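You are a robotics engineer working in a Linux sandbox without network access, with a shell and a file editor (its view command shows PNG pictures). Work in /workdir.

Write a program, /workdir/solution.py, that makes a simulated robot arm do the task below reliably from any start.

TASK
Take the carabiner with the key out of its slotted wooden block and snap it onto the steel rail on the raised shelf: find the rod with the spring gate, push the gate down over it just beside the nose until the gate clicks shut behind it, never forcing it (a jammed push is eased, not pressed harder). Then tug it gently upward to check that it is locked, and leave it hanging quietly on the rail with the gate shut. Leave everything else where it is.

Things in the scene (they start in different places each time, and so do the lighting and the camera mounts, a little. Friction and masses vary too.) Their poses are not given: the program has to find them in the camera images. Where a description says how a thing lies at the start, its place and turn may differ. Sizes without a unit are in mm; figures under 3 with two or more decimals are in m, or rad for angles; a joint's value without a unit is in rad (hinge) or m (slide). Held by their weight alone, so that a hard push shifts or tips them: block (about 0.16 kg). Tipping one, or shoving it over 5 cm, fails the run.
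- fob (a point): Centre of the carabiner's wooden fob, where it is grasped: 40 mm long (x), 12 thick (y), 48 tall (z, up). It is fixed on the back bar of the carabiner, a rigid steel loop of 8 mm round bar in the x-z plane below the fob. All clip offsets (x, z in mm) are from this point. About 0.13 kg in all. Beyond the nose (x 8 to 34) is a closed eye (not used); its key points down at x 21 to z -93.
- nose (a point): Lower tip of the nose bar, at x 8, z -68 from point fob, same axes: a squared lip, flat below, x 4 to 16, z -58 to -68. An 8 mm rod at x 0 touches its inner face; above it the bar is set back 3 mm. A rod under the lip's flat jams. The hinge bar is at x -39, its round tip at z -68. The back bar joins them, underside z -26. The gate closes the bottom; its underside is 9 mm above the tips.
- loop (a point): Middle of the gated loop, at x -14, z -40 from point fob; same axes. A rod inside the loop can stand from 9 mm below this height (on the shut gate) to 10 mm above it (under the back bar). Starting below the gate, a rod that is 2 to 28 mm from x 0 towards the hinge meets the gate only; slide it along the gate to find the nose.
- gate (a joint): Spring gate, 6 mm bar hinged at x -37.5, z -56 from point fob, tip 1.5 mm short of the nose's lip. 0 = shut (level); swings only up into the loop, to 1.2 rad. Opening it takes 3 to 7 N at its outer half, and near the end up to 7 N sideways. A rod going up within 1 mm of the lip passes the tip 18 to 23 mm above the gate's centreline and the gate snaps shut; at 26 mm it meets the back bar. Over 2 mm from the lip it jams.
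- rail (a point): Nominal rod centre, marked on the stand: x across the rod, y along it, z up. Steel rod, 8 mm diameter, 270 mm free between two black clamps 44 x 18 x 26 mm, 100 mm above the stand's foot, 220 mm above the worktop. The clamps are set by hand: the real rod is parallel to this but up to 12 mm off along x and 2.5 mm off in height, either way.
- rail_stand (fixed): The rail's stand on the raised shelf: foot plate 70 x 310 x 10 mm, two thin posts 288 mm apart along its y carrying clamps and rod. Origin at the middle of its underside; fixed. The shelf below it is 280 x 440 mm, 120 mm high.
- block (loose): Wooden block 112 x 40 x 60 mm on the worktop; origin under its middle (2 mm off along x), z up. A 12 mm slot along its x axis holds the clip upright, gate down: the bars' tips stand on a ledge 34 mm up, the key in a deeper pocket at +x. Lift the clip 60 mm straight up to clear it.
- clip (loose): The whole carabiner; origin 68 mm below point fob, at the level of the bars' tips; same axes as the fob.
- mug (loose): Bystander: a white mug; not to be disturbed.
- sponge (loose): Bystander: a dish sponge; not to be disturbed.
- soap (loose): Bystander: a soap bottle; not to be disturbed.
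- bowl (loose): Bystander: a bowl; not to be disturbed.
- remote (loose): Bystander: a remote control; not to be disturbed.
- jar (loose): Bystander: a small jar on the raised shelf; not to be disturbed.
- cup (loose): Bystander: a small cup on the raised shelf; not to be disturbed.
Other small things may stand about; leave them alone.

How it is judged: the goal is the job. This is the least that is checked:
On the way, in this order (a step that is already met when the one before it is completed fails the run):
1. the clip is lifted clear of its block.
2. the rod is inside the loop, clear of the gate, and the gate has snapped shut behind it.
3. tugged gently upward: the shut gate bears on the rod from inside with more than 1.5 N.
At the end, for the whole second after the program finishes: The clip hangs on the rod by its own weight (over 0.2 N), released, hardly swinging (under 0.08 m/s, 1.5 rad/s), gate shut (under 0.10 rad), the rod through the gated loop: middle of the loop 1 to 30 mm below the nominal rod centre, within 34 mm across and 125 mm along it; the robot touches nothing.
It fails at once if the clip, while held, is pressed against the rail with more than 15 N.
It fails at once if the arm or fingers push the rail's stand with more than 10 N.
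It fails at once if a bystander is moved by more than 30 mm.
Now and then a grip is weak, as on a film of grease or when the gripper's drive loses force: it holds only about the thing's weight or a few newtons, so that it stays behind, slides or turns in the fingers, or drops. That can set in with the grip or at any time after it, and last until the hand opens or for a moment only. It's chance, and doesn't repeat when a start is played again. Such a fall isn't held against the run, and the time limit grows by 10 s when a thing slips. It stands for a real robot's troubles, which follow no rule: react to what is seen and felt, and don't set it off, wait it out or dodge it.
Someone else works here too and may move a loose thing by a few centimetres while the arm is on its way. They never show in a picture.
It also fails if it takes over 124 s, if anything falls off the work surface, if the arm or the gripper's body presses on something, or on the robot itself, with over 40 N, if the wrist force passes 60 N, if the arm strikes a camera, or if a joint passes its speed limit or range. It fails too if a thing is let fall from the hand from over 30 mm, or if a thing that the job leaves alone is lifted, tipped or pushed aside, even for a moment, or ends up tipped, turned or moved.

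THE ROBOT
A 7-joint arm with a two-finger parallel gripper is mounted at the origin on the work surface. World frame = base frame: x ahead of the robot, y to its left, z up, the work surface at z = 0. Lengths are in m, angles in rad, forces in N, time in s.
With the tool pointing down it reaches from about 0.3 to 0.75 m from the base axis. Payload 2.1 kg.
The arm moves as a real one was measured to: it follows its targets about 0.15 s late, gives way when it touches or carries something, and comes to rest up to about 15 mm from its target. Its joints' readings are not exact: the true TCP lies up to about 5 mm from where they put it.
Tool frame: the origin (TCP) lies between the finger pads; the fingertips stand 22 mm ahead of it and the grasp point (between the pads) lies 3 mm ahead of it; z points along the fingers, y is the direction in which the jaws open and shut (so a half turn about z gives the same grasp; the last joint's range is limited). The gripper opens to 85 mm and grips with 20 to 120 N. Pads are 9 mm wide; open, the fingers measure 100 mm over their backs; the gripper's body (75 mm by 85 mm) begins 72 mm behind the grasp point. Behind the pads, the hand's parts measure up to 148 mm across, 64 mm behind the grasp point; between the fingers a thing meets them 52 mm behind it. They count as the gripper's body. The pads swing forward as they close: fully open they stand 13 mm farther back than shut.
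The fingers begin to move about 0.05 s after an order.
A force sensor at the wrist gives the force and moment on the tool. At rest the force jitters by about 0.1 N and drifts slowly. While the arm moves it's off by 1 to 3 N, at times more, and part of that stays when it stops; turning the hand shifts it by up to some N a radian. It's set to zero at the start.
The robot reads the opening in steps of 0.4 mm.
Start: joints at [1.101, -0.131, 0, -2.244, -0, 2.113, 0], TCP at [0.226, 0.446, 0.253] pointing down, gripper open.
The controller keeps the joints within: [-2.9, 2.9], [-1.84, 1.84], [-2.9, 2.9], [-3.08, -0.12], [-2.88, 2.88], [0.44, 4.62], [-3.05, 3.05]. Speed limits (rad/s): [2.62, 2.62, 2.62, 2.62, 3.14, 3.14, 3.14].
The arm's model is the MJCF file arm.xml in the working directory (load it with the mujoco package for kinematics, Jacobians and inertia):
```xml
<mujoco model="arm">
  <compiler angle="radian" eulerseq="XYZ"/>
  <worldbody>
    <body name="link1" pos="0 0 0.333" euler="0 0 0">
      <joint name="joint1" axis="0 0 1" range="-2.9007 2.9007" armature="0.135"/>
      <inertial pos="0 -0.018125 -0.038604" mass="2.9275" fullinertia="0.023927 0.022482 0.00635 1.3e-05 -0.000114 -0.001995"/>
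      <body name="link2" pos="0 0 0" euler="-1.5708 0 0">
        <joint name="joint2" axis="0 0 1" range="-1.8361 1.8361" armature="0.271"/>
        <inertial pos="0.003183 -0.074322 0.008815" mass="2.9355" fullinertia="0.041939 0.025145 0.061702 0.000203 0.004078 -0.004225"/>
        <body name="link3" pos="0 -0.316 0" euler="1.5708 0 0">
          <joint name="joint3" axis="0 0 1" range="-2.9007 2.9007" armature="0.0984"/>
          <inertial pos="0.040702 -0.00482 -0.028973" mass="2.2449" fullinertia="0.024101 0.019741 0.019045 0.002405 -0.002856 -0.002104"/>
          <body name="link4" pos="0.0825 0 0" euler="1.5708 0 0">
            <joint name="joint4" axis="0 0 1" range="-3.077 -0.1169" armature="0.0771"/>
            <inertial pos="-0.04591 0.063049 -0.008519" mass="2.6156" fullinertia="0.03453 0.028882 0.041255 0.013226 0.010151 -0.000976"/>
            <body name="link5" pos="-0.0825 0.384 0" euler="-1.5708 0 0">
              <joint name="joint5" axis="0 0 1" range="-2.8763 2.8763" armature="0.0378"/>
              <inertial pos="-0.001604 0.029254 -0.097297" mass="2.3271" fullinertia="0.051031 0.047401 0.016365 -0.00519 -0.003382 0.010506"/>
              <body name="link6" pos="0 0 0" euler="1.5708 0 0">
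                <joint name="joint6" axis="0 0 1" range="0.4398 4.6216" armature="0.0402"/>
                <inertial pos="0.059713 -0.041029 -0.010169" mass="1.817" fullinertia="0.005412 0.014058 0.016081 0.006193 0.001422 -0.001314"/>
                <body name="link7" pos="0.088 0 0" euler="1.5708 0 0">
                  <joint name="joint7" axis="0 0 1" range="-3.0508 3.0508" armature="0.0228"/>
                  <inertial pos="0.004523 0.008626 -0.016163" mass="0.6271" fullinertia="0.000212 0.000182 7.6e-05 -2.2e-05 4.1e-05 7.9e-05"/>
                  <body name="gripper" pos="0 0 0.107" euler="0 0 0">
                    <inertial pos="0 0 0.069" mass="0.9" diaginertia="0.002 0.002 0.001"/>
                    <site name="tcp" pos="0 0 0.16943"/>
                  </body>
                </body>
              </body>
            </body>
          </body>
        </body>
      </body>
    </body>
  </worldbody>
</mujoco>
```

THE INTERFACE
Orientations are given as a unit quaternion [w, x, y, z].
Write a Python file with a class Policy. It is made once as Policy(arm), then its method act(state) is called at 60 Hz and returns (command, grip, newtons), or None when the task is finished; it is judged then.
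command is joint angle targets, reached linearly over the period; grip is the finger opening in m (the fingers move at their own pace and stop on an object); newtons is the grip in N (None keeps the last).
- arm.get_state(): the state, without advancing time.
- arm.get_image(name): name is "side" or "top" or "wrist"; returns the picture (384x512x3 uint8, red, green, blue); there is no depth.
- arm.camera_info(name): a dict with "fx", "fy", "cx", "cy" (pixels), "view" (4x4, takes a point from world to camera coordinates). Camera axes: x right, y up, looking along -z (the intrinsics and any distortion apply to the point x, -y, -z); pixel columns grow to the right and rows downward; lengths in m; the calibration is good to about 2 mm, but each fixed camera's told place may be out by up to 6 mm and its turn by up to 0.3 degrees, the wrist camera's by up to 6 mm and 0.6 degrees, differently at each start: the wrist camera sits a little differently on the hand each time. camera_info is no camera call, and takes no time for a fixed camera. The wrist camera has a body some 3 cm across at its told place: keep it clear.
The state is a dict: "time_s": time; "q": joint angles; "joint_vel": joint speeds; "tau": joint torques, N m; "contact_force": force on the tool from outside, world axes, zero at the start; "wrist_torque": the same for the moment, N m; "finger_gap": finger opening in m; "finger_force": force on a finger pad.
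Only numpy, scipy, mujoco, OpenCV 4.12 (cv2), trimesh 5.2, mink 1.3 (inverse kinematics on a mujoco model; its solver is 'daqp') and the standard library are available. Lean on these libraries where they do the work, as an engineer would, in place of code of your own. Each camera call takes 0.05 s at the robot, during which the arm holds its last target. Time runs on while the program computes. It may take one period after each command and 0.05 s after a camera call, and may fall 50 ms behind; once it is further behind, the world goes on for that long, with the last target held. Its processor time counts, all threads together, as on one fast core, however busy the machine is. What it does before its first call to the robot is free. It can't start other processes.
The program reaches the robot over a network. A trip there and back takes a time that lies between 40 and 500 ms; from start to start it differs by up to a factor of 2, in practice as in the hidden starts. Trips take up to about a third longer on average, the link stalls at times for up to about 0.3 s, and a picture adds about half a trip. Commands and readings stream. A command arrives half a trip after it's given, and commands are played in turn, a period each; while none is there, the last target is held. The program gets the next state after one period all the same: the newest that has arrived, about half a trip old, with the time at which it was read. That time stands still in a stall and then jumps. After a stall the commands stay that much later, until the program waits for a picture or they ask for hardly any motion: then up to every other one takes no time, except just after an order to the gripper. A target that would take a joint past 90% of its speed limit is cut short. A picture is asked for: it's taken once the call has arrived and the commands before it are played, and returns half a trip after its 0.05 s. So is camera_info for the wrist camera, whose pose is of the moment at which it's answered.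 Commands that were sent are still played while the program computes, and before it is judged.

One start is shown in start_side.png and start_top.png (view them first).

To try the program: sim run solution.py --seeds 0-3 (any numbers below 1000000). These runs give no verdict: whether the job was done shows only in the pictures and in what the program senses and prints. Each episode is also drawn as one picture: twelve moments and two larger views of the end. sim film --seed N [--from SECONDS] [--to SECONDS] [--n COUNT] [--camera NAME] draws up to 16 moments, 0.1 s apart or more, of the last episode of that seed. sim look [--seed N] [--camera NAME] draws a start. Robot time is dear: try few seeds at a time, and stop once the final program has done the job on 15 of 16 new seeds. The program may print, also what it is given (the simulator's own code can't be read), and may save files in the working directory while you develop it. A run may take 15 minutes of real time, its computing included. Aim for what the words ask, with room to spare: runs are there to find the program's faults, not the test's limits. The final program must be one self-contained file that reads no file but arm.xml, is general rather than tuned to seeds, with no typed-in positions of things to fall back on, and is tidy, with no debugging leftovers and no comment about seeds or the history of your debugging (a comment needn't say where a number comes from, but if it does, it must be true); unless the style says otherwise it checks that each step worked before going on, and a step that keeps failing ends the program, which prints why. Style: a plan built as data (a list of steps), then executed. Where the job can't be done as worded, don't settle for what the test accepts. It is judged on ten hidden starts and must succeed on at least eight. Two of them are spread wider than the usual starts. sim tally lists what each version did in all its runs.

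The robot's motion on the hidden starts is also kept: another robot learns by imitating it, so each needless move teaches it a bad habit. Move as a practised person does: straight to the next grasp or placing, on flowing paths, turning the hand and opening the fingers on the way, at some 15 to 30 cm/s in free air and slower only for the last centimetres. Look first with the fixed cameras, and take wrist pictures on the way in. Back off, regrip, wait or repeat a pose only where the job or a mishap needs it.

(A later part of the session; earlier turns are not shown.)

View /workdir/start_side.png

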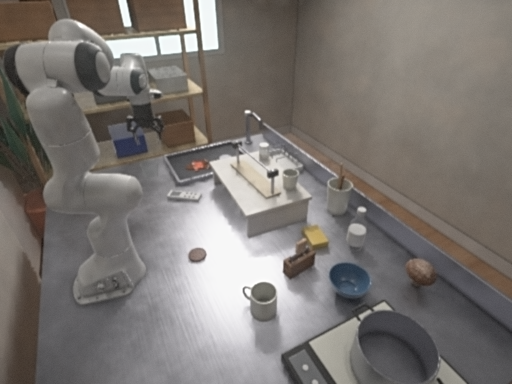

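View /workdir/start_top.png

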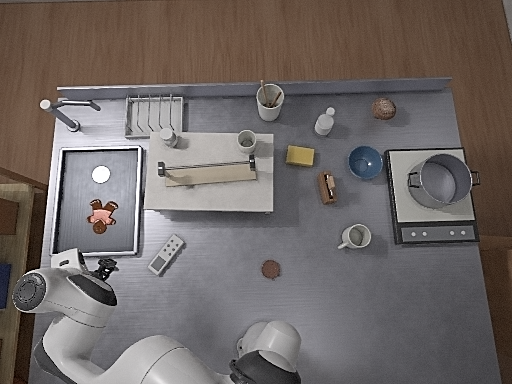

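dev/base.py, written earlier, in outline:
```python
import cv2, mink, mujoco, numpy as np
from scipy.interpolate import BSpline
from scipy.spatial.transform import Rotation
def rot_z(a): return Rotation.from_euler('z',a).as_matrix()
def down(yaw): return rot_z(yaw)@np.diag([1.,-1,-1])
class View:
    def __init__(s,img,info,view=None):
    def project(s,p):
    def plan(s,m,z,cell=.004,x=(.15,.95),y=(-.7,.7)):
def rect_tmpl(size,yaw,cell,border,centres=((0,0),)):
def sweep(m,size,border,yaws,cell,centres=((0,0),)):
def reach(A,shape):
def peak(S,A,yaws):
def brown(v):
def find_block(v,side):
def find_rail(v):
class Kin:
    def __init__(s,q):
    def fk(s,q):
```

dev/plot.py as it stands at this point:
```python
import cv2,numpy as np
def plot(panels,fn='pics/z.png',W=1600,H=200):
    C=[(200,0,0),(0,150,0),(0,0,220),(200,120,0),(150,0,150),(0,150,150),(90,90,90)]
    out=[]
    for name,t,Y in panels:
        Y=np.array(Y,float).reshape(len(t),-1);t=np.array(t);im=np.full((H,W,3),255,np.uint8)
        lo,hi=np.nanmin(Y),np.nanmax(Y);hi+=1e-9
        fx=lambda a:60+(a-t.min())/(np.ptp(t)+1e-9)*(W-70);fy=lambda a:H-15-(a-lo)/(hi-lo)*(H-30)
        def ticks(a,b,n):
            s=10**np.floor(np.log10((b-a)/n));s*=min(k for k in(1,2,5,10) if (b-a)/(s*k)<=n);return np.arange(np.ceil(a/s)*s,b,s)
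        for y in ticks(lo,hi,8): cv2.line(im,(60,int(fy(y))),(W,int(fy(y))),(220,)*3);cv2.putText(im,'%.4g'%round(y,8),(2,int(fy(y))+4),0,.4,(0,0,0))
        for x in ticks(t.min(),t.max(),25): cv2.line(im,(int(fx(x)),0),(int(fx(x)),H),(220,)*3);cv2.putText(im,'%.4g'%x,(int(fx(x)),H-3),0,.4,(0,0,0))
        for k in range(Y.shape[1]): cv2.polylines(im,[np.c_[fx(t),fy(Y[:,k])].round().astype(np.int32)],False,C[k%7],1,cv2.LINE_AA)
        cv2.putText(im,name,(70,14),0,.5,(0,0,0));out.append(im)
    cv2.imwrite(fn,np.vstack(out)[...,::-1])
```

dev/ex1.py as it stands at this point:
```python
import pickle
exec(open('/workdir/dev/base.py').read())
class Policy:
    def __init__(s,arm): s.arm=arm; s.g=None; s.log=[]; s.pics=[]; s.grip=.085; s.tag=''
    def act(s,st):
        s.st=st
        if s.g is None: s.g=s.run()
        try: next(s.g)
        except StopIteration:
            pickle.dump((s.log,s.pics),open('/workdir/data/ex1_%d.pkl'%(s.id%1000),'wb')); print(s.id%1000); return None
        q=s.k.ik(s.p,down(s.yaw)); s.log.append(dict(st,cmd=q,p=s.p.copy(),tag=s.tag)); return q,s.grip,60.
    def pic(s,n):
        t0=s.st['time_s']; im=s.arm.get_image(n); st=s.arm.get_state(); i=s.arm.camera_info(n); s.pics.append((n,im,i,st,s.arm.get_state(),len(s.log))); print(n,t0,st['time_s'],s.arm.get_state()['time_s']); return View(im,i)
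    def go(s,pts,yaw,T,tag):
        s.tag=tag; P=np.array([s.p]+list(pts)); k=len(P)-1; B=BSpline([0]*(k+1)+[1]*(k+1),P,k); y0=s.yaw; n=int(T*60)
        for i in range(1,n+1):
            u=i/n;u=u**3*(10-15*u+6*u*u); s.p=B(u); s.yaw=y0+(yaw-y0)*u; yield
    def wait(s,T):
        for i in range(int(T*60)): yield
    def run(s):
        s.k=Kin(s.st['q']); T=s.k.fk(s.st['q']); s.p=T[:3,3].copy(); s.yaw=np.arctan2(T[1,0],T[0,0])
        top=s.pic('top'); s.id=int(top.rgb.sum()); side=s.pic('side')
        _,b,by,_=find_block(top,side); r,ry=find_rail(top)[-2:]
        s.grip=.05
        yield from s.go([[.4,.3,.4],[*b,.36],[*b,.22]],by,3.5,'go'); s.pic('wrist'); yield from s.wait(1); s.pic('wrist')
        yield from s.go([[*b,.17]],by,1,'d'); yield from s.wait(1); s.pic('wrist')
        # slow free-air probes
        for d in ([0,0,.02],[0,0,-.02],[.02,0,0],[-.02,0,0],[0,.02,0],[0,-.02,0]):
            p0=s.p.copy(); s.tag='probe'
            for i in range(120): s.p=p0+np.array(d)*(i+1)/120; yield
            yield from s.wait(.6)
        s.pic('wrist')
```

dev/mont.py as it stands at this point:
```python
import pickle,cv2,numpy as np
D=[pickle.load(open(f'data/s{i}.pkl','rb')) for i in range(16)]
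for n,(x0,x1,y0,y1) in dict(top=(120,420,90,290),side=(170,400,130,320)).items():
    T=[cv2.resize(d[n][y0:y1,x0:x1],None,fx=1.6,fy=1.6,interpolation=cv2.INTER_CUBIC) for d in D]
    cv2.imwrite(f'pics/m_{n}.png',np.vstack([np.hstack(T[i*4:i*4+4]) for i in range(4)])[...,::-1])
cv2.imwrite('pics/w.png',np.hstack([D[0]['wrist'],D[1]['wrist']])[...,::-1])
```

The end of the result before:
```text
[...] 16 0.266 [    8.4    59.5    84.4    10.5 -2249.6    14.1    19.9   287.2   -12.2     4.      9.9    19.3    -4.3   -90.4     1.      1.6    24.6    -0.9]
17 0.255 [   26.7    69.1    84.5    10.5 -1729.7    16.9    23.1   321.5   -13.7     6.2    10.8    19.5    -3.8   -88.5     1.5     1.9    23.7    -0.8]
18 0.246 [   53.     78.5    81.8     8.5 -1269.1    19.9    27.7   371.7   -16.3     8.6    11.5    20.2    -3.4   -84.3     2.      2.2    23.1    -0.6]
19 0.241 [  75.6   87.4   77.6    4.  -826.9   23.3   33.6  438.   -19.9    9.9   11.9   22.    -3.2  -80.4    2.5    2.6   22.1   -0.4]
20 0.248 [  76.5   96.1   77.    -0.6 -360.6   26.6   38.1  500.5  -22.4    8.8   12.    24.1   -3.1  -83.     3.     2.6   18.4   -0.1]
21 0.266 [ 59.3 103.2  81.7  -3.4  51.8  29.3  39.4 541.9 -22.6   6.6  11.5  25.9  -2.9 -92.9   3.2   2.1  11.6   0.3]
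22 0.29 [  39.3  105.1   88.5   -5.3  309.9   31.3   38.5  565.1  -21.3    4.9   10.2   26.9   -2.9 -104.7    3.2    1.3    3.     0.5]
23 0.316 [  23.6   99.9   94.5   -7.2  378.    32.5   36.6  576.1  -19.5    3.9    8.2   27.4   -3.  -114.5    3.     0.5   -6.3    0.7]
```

```bash
cd /workdir; cat > dev/a.py <<'E'
import pickle
from base import *
from plot import plot
np.set_printoptions(precision=3,suppress=True,linewidth=200)
P0=np.array([40,30,50,25,35,25,10,400,15,4,6,5,5,3,2,1,37,2.])
for f in (806,700):
    log,pics=pickle.load(open(f'data/ex1_{f}.pkl','rb'));k=Kin(log[0]['q']);m,d=k.m,k.d
    G=[];J=[]
    for l in log:
        d.qpos[:]=l['q'];d.qvel[:]=0;mujoco.mj_forward(m,d);G.append(d.qfrc_bias.copy());j=np.zeros((6,7));mujoco.mj_jacSite(m,d,j[:3],j[3:],0);J.append(j)
    A=lambda n:np.array([l[n] for l in log]);q,c,v,tau,t=A('q'),A('cmd'),A('joint_vel'),A('tau')-G,A('time_s');J=np.array(J)
    for I in (np.arange(420,1150),np.arange(30,209)):
     res=[]
     for lag in np.arange(10,30,.5):
      ts=t[I]-np.median(t[I]-I/60); cc=np.array([np.interp(ts*60-lag,np.arange(len(c)),c[:,j]) for j in range(7)]).T
      e=cc-q[I];X=[]
      for w in (e,-v[I]):
            for j in range(7): x=np.zeros((len(I),7));x[:,j]=w[:,j];X.append(x)
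            for sl in (slice(0,3),slice(3,6)): X.append(np.einsum('nki,nkj,nj->ni',J[I][:,sl],J[I][:,sl],w))
      for j in range(7): x=np.zeros((len(I),7));x[:,j]=1;X.append(x)
      X=np.array(X).reshape(len(X),-1).T;X[:,:18]*=P0
      W=np.eye(25)[:18]*.5
      s,*_=np.linalg.lstsq(np.vstack([X,W]),np.r_[tau[I].ravel(),np.ones(18)*.5],rcond=None)
      res.append((np.std(X@s-tau[I].ravel()),lag,s,(X@s).reshape(-1,7)))
     r=min(res,key=lambda r:r[0]);print(r[0],r[1],(r[2][:18]*P0).round(1),r[2][18:])
     if len(I)>300: plot([('tau%d'%j,t[I],np.c_[tau[I,j],r[3][:,j]]) for j in range(7)])
E
python dev/a.py
```

View /workdir/pics/z.png

```text
0.1236126548037246 19.5 [ 53.7  79.3  35.9  26.4  35.   36.3  26.7 343.1 -14.9   5.9  10.9   2.9  16.1   3.    3.5   1.3 -23.5  -3.8] [-0.394 -0.392 -0.368  0.383  0.363  0.145  0.204]
0.22427022965329857 22.0 [ 50.8  77.8  58.4  -8.7   3.7  20.9  23.1 510.2  -8.3   6.2   9.5   2.2   2.7   3.2   4.2   1.5  28.    0.4] [-0.509 -0.142 -0.717  0.506  0.36  -0.048  0.111]
0.11181692991689131 18.5 [ 49.8  75.2  38.2  34.7  35.   31.2  19.  313.2  -9.8   3.5  10.7   1.9  15.6   3.    3.4   1.3 -28.6  -3. ] [-0.224 -0.254 -0.171  0.35   0.285  0.143  0.257]
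0.24430907335510013 19.0 [ 62.2  85.5  73.5   7.9  33.9  22.7  29.7 426.3 -18.7   8.4  11.4  14.2  -2.7   2.8   2.4   2.   22.4  -0.4] [-0.476 -0.072 -0.822  0.414  0.468  0.161  0.199]
```

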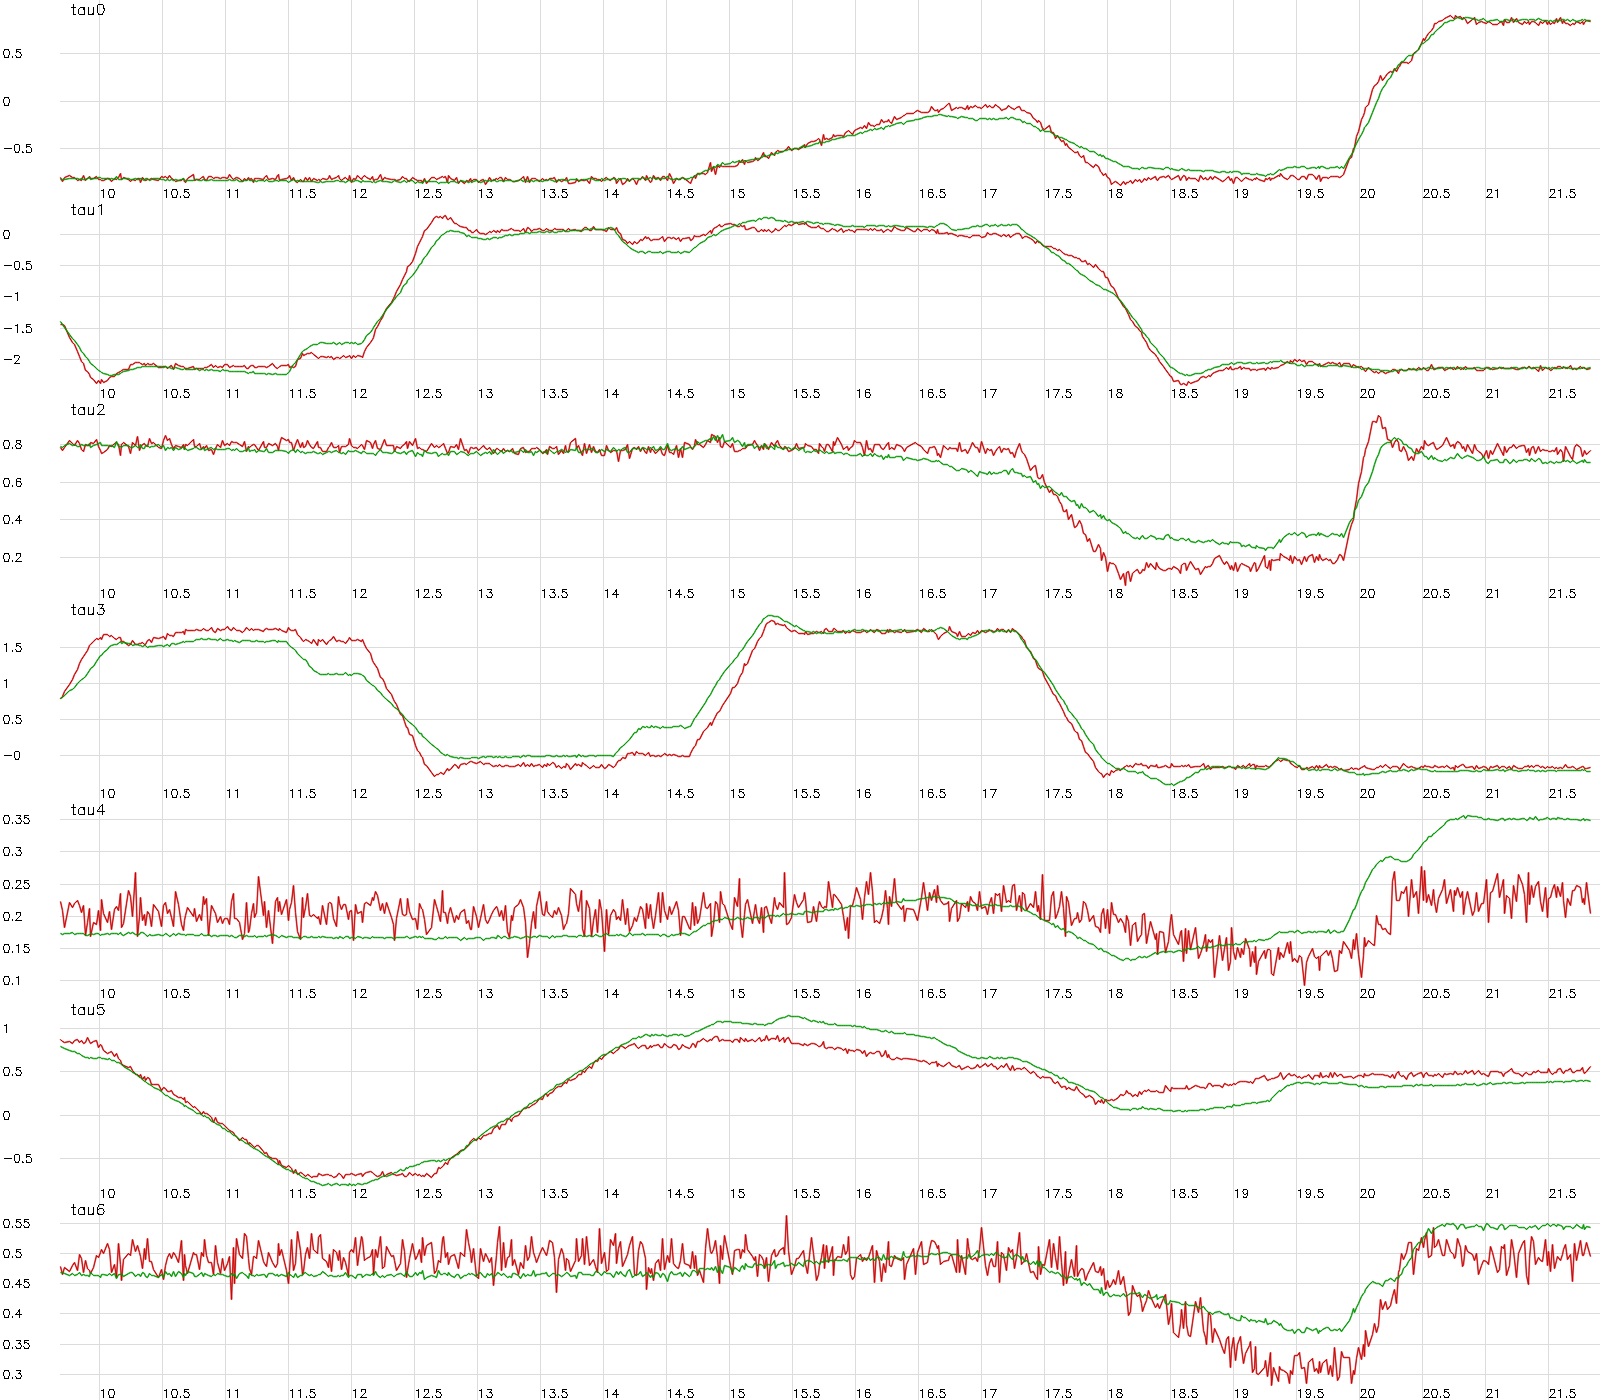

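```bash
cd /workdir; python - <<'E'
s=open('dev/ex1.py').read()
a=s.index("        yield from s.go([[.4")
s=s[:a]+'''        yield from s.go([[.4,.3,.4],[.5,.1,.36],[.5,.1,.33]],0,2.5,'go'); yield from s.wait(.7)
        for j in range(7):
            for a in (.012,-.012,.04,-.04):
                s.off=np.eye(7)[j]*a; s.tag='id'; yield from s.wait(.7)
        s.off=0; yield from s.wait(.5)
'''
s=s.replace("q=s.k.ik(s.p,down(s.yaw));","q=s.k.ik(s.p,down(s.yaw))+s.off;").replace("s.tag=''","s.tag='';s.off=0").replace('ex1_','ex2_')
open('dev/ex2.py','w').write(s)
E
sim run dev/ex2.py --seeds 0; cat > dev/a.py <<'E'
import pickle
from base import *
from plot import plot
np.set_printoptions(precision=2,suppress=True,linewidth=200)
log,pics=pickle.load(open(f'data/ex2_700.pkl','rb'));k=Kin(log[0]['q']);m,d=k.m,k.d
G=[];J=[]
for l in log:
    d.qpos[:]=l['q'];d.qvel[:]=0;mujoco.mj_forward(m,d);G.append(d.qfrc_bias.copy());j=np.zeros((6,7));mujoco.mj_jacSite(m,d,j[:3],j[3:],0);J.append(j)
A=lambda n:np.array([l[n] for l in log]);q,c,v,tau,t=A('q'),A('cmd'),A('joint_vel'),A('tau')-G,A('time_s');J=np.array(J)
S=np.where(np.abs(np.diff(c,axis=0)).max(1)>.01)[0];S=S[S>185]+1
I=np.concatenate([np.arange(i+5,i+11) for i in S[1:]]);e=c[I-14]-q[I]
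X=np.c_[e,np.ones(len(I))];K,*_=np.linalg.lstsq(X,tau[I],rcond=None);print(K.T,np.std(X@K-tau[I],0));print(J[I[0]],q[I[0]],G[I[0]])
X=[]
for j in range(7): x=np.zeros((len(I),7));x[:,j]=e[:,j];X.append(x)
for sl in range(6): X.append(np.einsum('ni,nj,nj->ni',J[I][:,sl],J[I][:,sl],e))
for j in range(7): x=np.zeros((len(I),7));x[:,j]=1;X.append(x)
X=np.array(X).reshape(len(X),-1).T;s,*_=np.linalg.lstsq(X,tau[I].ravel(),rcond=None);print(s,np.std(X@s-tau[I].ravel()))
plot([('tau%d, (q-q0)*30, (cmd-q0)*30'%j,t[190:],np.c_[tau[:,j],(q[:,j]-c[190,j])*30,(c[:,j]-c[190,j])*30][190:]) for j in range(7)])
E
python dev/a.py
```

View /workdir/pics/z.png

```text
seed 0: ran (25.89 s, 0.39 s of it while the program computed)
  peaks (forces smoothed over 0.04 s; joint_speed as a share of its limit): {'wrist_N': 5.53, 'joint_speed': 0.33}
  printed:
    top 0.0 0.2667 0.2667
    side 0.0 0.6333 0.6333
    700
seed 0 drawn, picture: /workdir/pics/film_21_0.png
1 run
[[ 219.16   -4.87  213.18    0.36   22.39   -0.09  -15.86   -0.06]
 [ -28.36  207.33   23.67 -153.25   -1.56  -29.62    1.17   -0.13]
 [ 183.34   -6.68  270.76    1.53   21.08   -0.08  -15.83   -0.06]
 [  17.22 -134.17  -10.81  203.46    2.06   54.29   -1.43    0.13]
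 [  21.32   -1.18   21.55   -0.29   53.9    -0.21    4.67    0.02]
 [   1.79  -25.03   -5.27   53.21    0.7    53.43   -0.38    0.03]
 [ -10.65    0.88  -14.6    -1.3     5.3    -0.09   24.94   -0.02]] [0.09 0.16 0.09 0.13 0.02 0.04 0.02]
[[-0.1  -0.   -0.1   0.32 -0.05  0.27  0.  ]
 [ 0.49 -0.    0.49  0.07  0.23  0.06  0.  ]
 [ 0.   -0.5   0.    0.47  0.    0.08 -0.  ]
 [ 0.   -0.21 -0.15  0.21  0.92  0.21 -0.01]
 [ 0.    0.98 -0.03 -0.98  0.2  -0.98 -0.  ]
 [ 1.   -0.    0.99 -0.   -0.34 -0.   -1.  ]] [ 0.22 -0.16 -0.01 -2.07  0.    1.9   0.18] [  0.   -26.06  -0.12  23.87   0.75   2.37   0.  ]
[ 37.71  63.76 124.48  39.57  22.73  23.25   7.72 264.19 299.83 588.    15.78   5.69  17.32  -0.13  -0.06  -0.17   0.07   0.    -0.    -0.04] 0.12250833951370241
```

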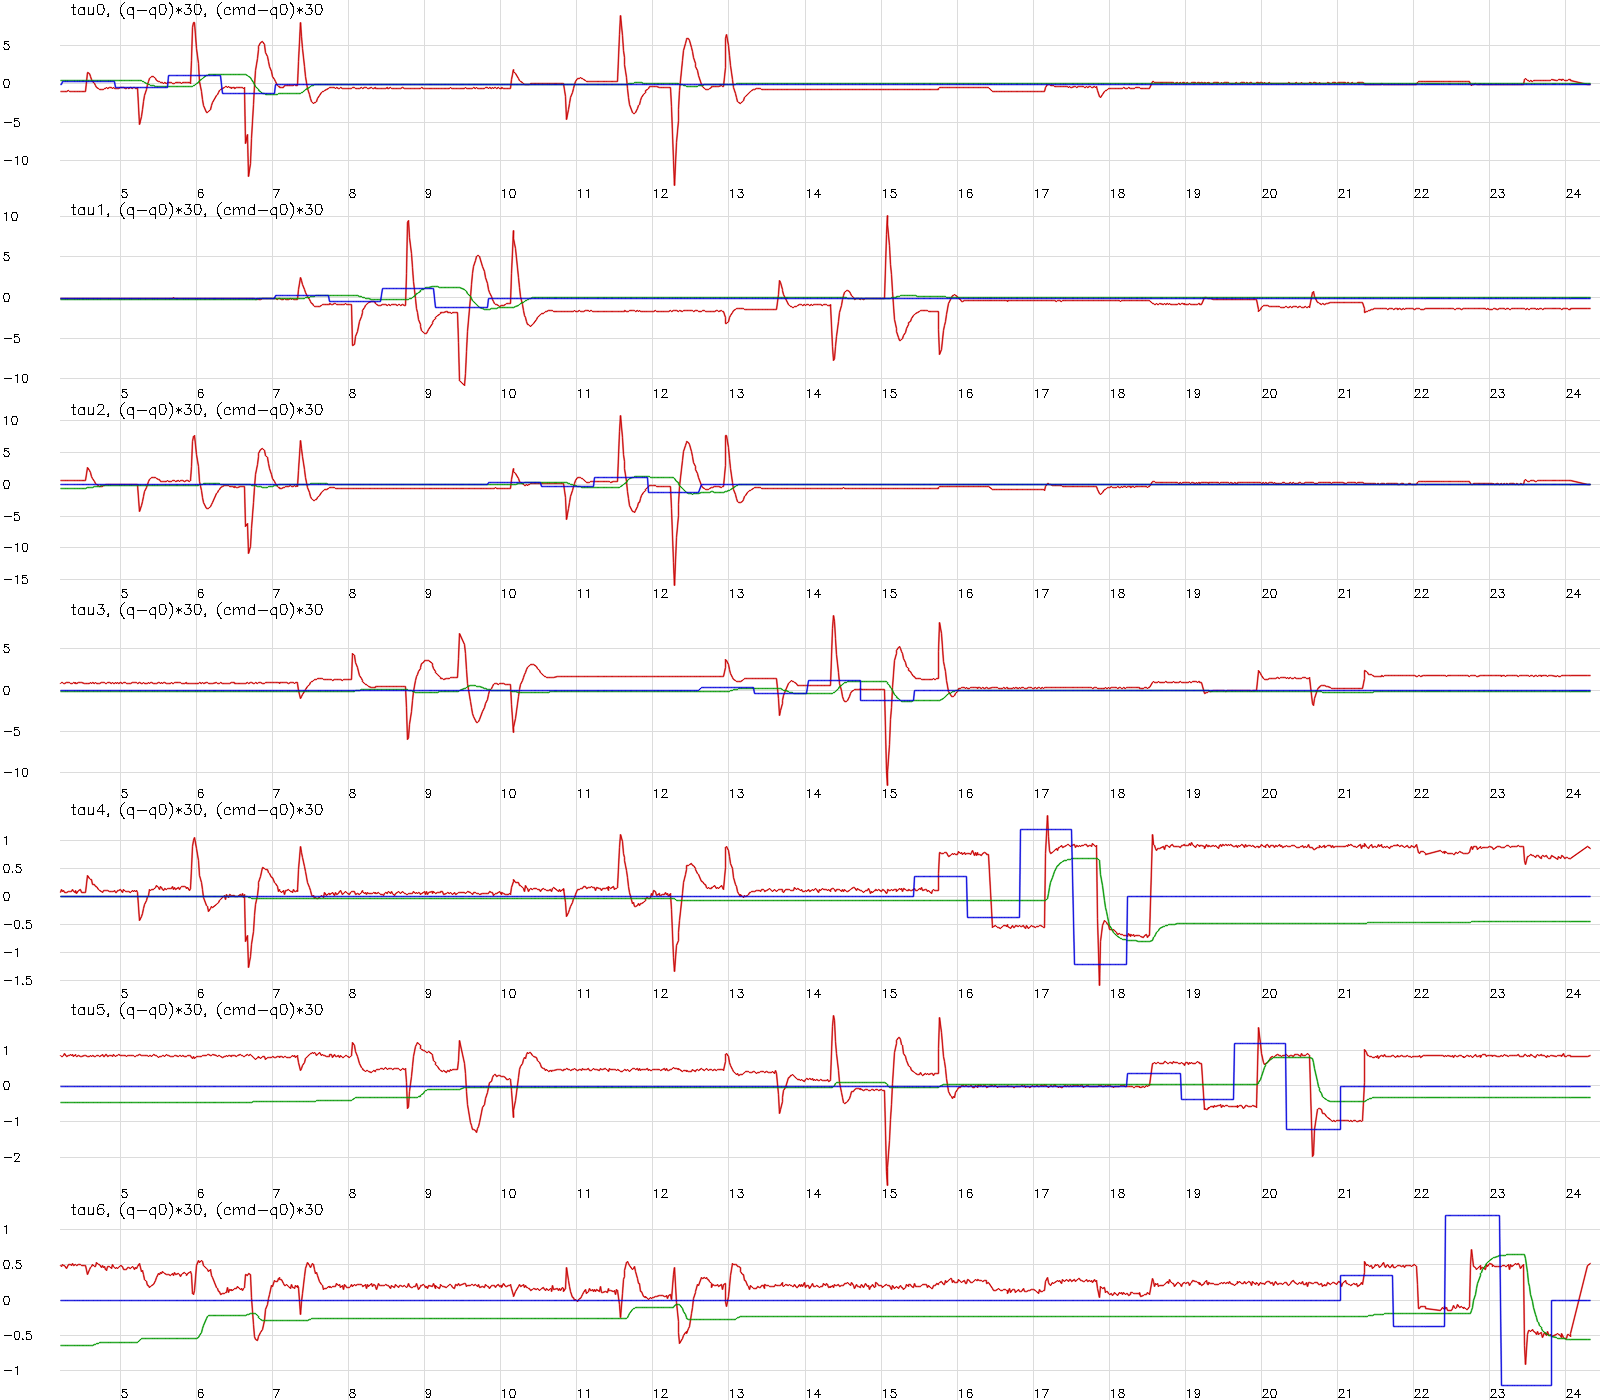

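```bash
cd /workdir; cat > dev/ex3.py <<'E'
import pickle
exec(open('/workdir/dev/base.py').read())
KQ=np.array([40,30,50,25,35,25,10.]);DQ=np.array([4,6,5,5,3,2,1.]);KX=np.repeat([750,15.],3);DX=np.repeat([37,2.],3)
FR=np.array([.8,1.1,.75,.9,.75,.82,.48])
class Policy:
    def __init__(s,arm): s.arm=arm; s.g=None; s.log=[]; s.pics=[]; s.grip=.085; s.tag='';s.load=1.8;s.s=np.zeros(7);s.ff=np.zeros(7);s.F=np.zeros(3);s.F0=np.zeros(3)
    def act(s,st):
        s.st=st;s.F+=(st['contact_force']-s.F)*.3
        if s.g is None: s.g=s.run()
        else: s.T=s.k.fk(st['q'])
        try: next(s.g)
        except StopIteration:
            pickle.dump((s.log,s.pics),open('/workdir/data/ex3_%d.pkl'%(s.id%1000),'wb')); print(s.id%1000); return None
        q0=s.k.c.q.copy();q=s.k.ik(s.p,down(s.yaw));dq=q-q0
        J=np.zeros((6,7));mujoco.mj_jacBody(s.k.m,s.k.c.data,J[:3],J[3:],s.k.m.body('gripper').id)
        s.s=np.clip(s.s+dq/.001,-1,1)
        tau=(np.diag(DQ)+J.T*DX@J)@dq/DT+FR*s.s+J[2]*s.load
        s.ff+=(np.linalg.solve(np.diag(KQ)+J.T*KX@J,tau)-s.ff)*.35
        s.log.append(dict(st,cmd=q+s.ff,qr=q,p=s.p.copy(),tag=s.tag,yaw=s.yaw,F0=s.F0)); return q+s.ff,s.grip,80.
    def pic(s,n):
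        im=s.arm.get_image(n); st=s.arm.get_state()
        if n=='wrist':
            V=np.linalg.inv(s.k.fk(st['q'])@s.mount); i=dict(s.wi,view=V)
        else: i=s.arm.camera_info(n)
        s.pics.append((n,im,i,st,s.tag,len(s.log))); return View(im,i)
    def go(s,pts,yaw,T,tag):
        s.tag=tag; P=np.array([s.p]+list(pts)); k=len(P)-1; B=BSpline([0]*(k+1)+[1]*(k+1),P,k); y0=s.yaw; n=int(T*60)
        for i in range(1,n+1):
            u=i/n;u=u**3*(10-15*u+6*u*u); s.p=B(u); s.yaw=y0+(yaw-y0)*u; yield
    def wait(s,T):
        for i in range(int(T*60)): yield
    def f(s): return rot_z(s.yaw).T@(s.F-s.F0)
    def creep(s,v,stop,d,tag):
        s.tag=tag;v=np.array(v)
        for i in range(int(d/np.linalg.norm(v)*60)):
            if stop(): return True
            s.p=s.p+rot_z(s.yaw)@v*DT; yield
    def run(s):
        s.k=Kin(s.st['q']); T=s.k.fk(s.st['q']); s.p=T[:3,3].copy(); s.yaw=np.arctan2(T[1,0],T[0,0])
        s.wi=s.arm.camera_info('wrist'); s.mount=np.linalg.inv(s.wi['view']@T)
        top=s.pic('top'); s.id=int(top.rgb.sum()); side=s.pic('side')
        _,b,by,_=find_block(top,side); r,ry=find_rail(top)[-2:]
        s.grip=.05
        yield from s.go([[.4,.3,.4],[*b,.36],[*b,.185]],by,3.5,'go'); v=s.pic('wrist')
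        v.red0=np.median(v.red);v.yel0=np.median(v.yel);yaws=by+np.radians(np.arange(-12,13,1.5))
        m,A=v.plan(brown(v),.06,.001,(b[0]-.1,b[0]+.1),(b[1]-.1,b[1]+.1));_,b2,by=peak(sweep(m,(.112,.04),.006,yaws,.001),A,yaws);print(b,b2,by)
        g=np.r_[b2,.105]+rot_z(by)[:,0]*.002
        yield from s.go([g+[0,0,.06],g],by,1,'down');s.grip=0;yield from s.wait(.6);s.pic('wrist');s.load+=1.3
        yield from s.go([g+[0,0,.08]],by,1,'lift')
        h=np.r_[r,.325]+rot_z(ry)[:,0]*.012+np.r_[b2-b,0]
        yield from s.go([g+[0,0,.36],h+[0,0,.1],h],ry,2.3,'carry');s.pic('wrist');s.pic('side');s.pic('top')
        yield from s.wait(.1);s.F0=s.F.copy()
        yield from s.creep([0,0,-.02],lambda:s.f()[2]>1.5,.06,'touch');z0=s.T[2,3];print('touch',z0)
        s.p[2]=z0-.002
        yield from s.wait(.5)
        yield from s.creep([-.012,0,0],lambda:s.f()[0]>2,.035,'slide');s.pic('wrist')
        yield from s.creep([0,0,-.012],lambda:s.f()[2]>9 or s.T[2,3]<z0-.034,.045,'push');s.pic('wrist')
        yield from s.creep([0,0,.015],lambda:s.f()[2]<-2.5,.045,'tug');s.pic('wrist')
        yield from s.creep([0,0,-.015],lambda:s.f()[2]>1,.045,'seat');s.pic('wrist')
        s.grip=.05;s.load=1.8;yield from s.wait(1.5);s.pic('wrist');s.pic('side')
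        yield from s.go([s.p+[0,0,.08]],ry,1,'up');s.pic('wrist');s.pic('side')
E
sim run dev/ex3.py --seeds 0-1
cat > dev/show.py <<'E'
import pickle,sys
from base import *
from plot import plot
log,pics=pickle.load(open(sys.argv[1],'rb'))[:2];k=Kin(log[0]['q'])
A=lambda n:np.array([l[n] for l in log]);t=A('time_s');T=np.array([k.fk(q) for q in A('q')]);tags=A('tag')
print([(str(tags[i]),round(float(t[i]),2)) for i in range(len(t)) if i==0 or tags[i]!=tags[i-1]])
t0=float(sys.argv[2]);t1=float(sys.argv[3]) if len(sys.argv)>3 else 999;I=np.where((t>=t0)&(t<=t1))[0]
R=rot_z(log[I[-1]]['yaw']);P=T[:,:3,3]@R*1e3;Pr=A('p')@R*1e3;F=(A('contact_force')-A('F0'))@R
rv=Rotation.from_matrix([R.T@a[:3,:3]@down(y).T@R for a,y in zip(T,A('yaw'))]).as_rotvec()
plot([('%s meas(red) ref(green)'%n,t[I],np.c_[P[I,j],Pr[I,j]]) for j,n in enumerate('xyz')]+[('F xyz',t[I],F[I]),('M',t[I],(A('wrist_torque')@R)[I]),('rot err deg',t[I],np.degrees(rv[I]).clip(-4,4)),('gap, fingerforce',t[I],np.c_[A('finger_gap')*1e3,A('finger_force')][I])])
W=[p[1] for p in pics[2:]];W+=[W[0]*0]*(-len(W)%4)
cv2.imwrite('pics/w.png',np.vstack([np.hstack(W[i:i+4]) for i in range(0,len(W),4)])[...,::-1])
E
python dev/show.py data/ex3_700.pkl 10
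```

View /workdir/pics/z.png

View /workdir/pics/w.png

```text
seed 0: ran (32.92 s, 0.51 s of it while the program computed)
  peaks (forces smoothed over 0.04 s; joint_speed as a share of its limit): {'wrist_N': 14.02, 'joint_speed': 0.38}
  printed:
    [ 0.47  -0.115] [ 0.472 -0.119] -0.052359877559829876
    touch 0.28266698079089114
    559
seed 1: ran (32.2 s, 0.47 s of it while the program computed)
  peaks (forces smoothed over 0.04 s; joint_speed as a share of its limit): {'wrist_N': 12.24, 'joint_speed': 0.45}
  printed:
    [ 0.52  -0.205] [ 0.533 -0.222] -0.2094395102393195
    touch 0.27808098905500434
    288
seed 0 drawn, picture: /workdir/pics/film_23_0.png
seed 1 drawn, picture: /workdir/pics/film_23_1.png
2 run
Traceback (most recent call last):
  File "/workdir/dev/show.py", line 4, in <module>
    log,pics=pickle.load(open(sys.argv[1],'rb'))[:2];k=Kin(log[0]['q'])
                         ~~~~^^^^^^^^^^^^^^^^^^
FileNotFoundError: [Errno 2] No such file or directory: 'data/ex3_700.pkl'
```

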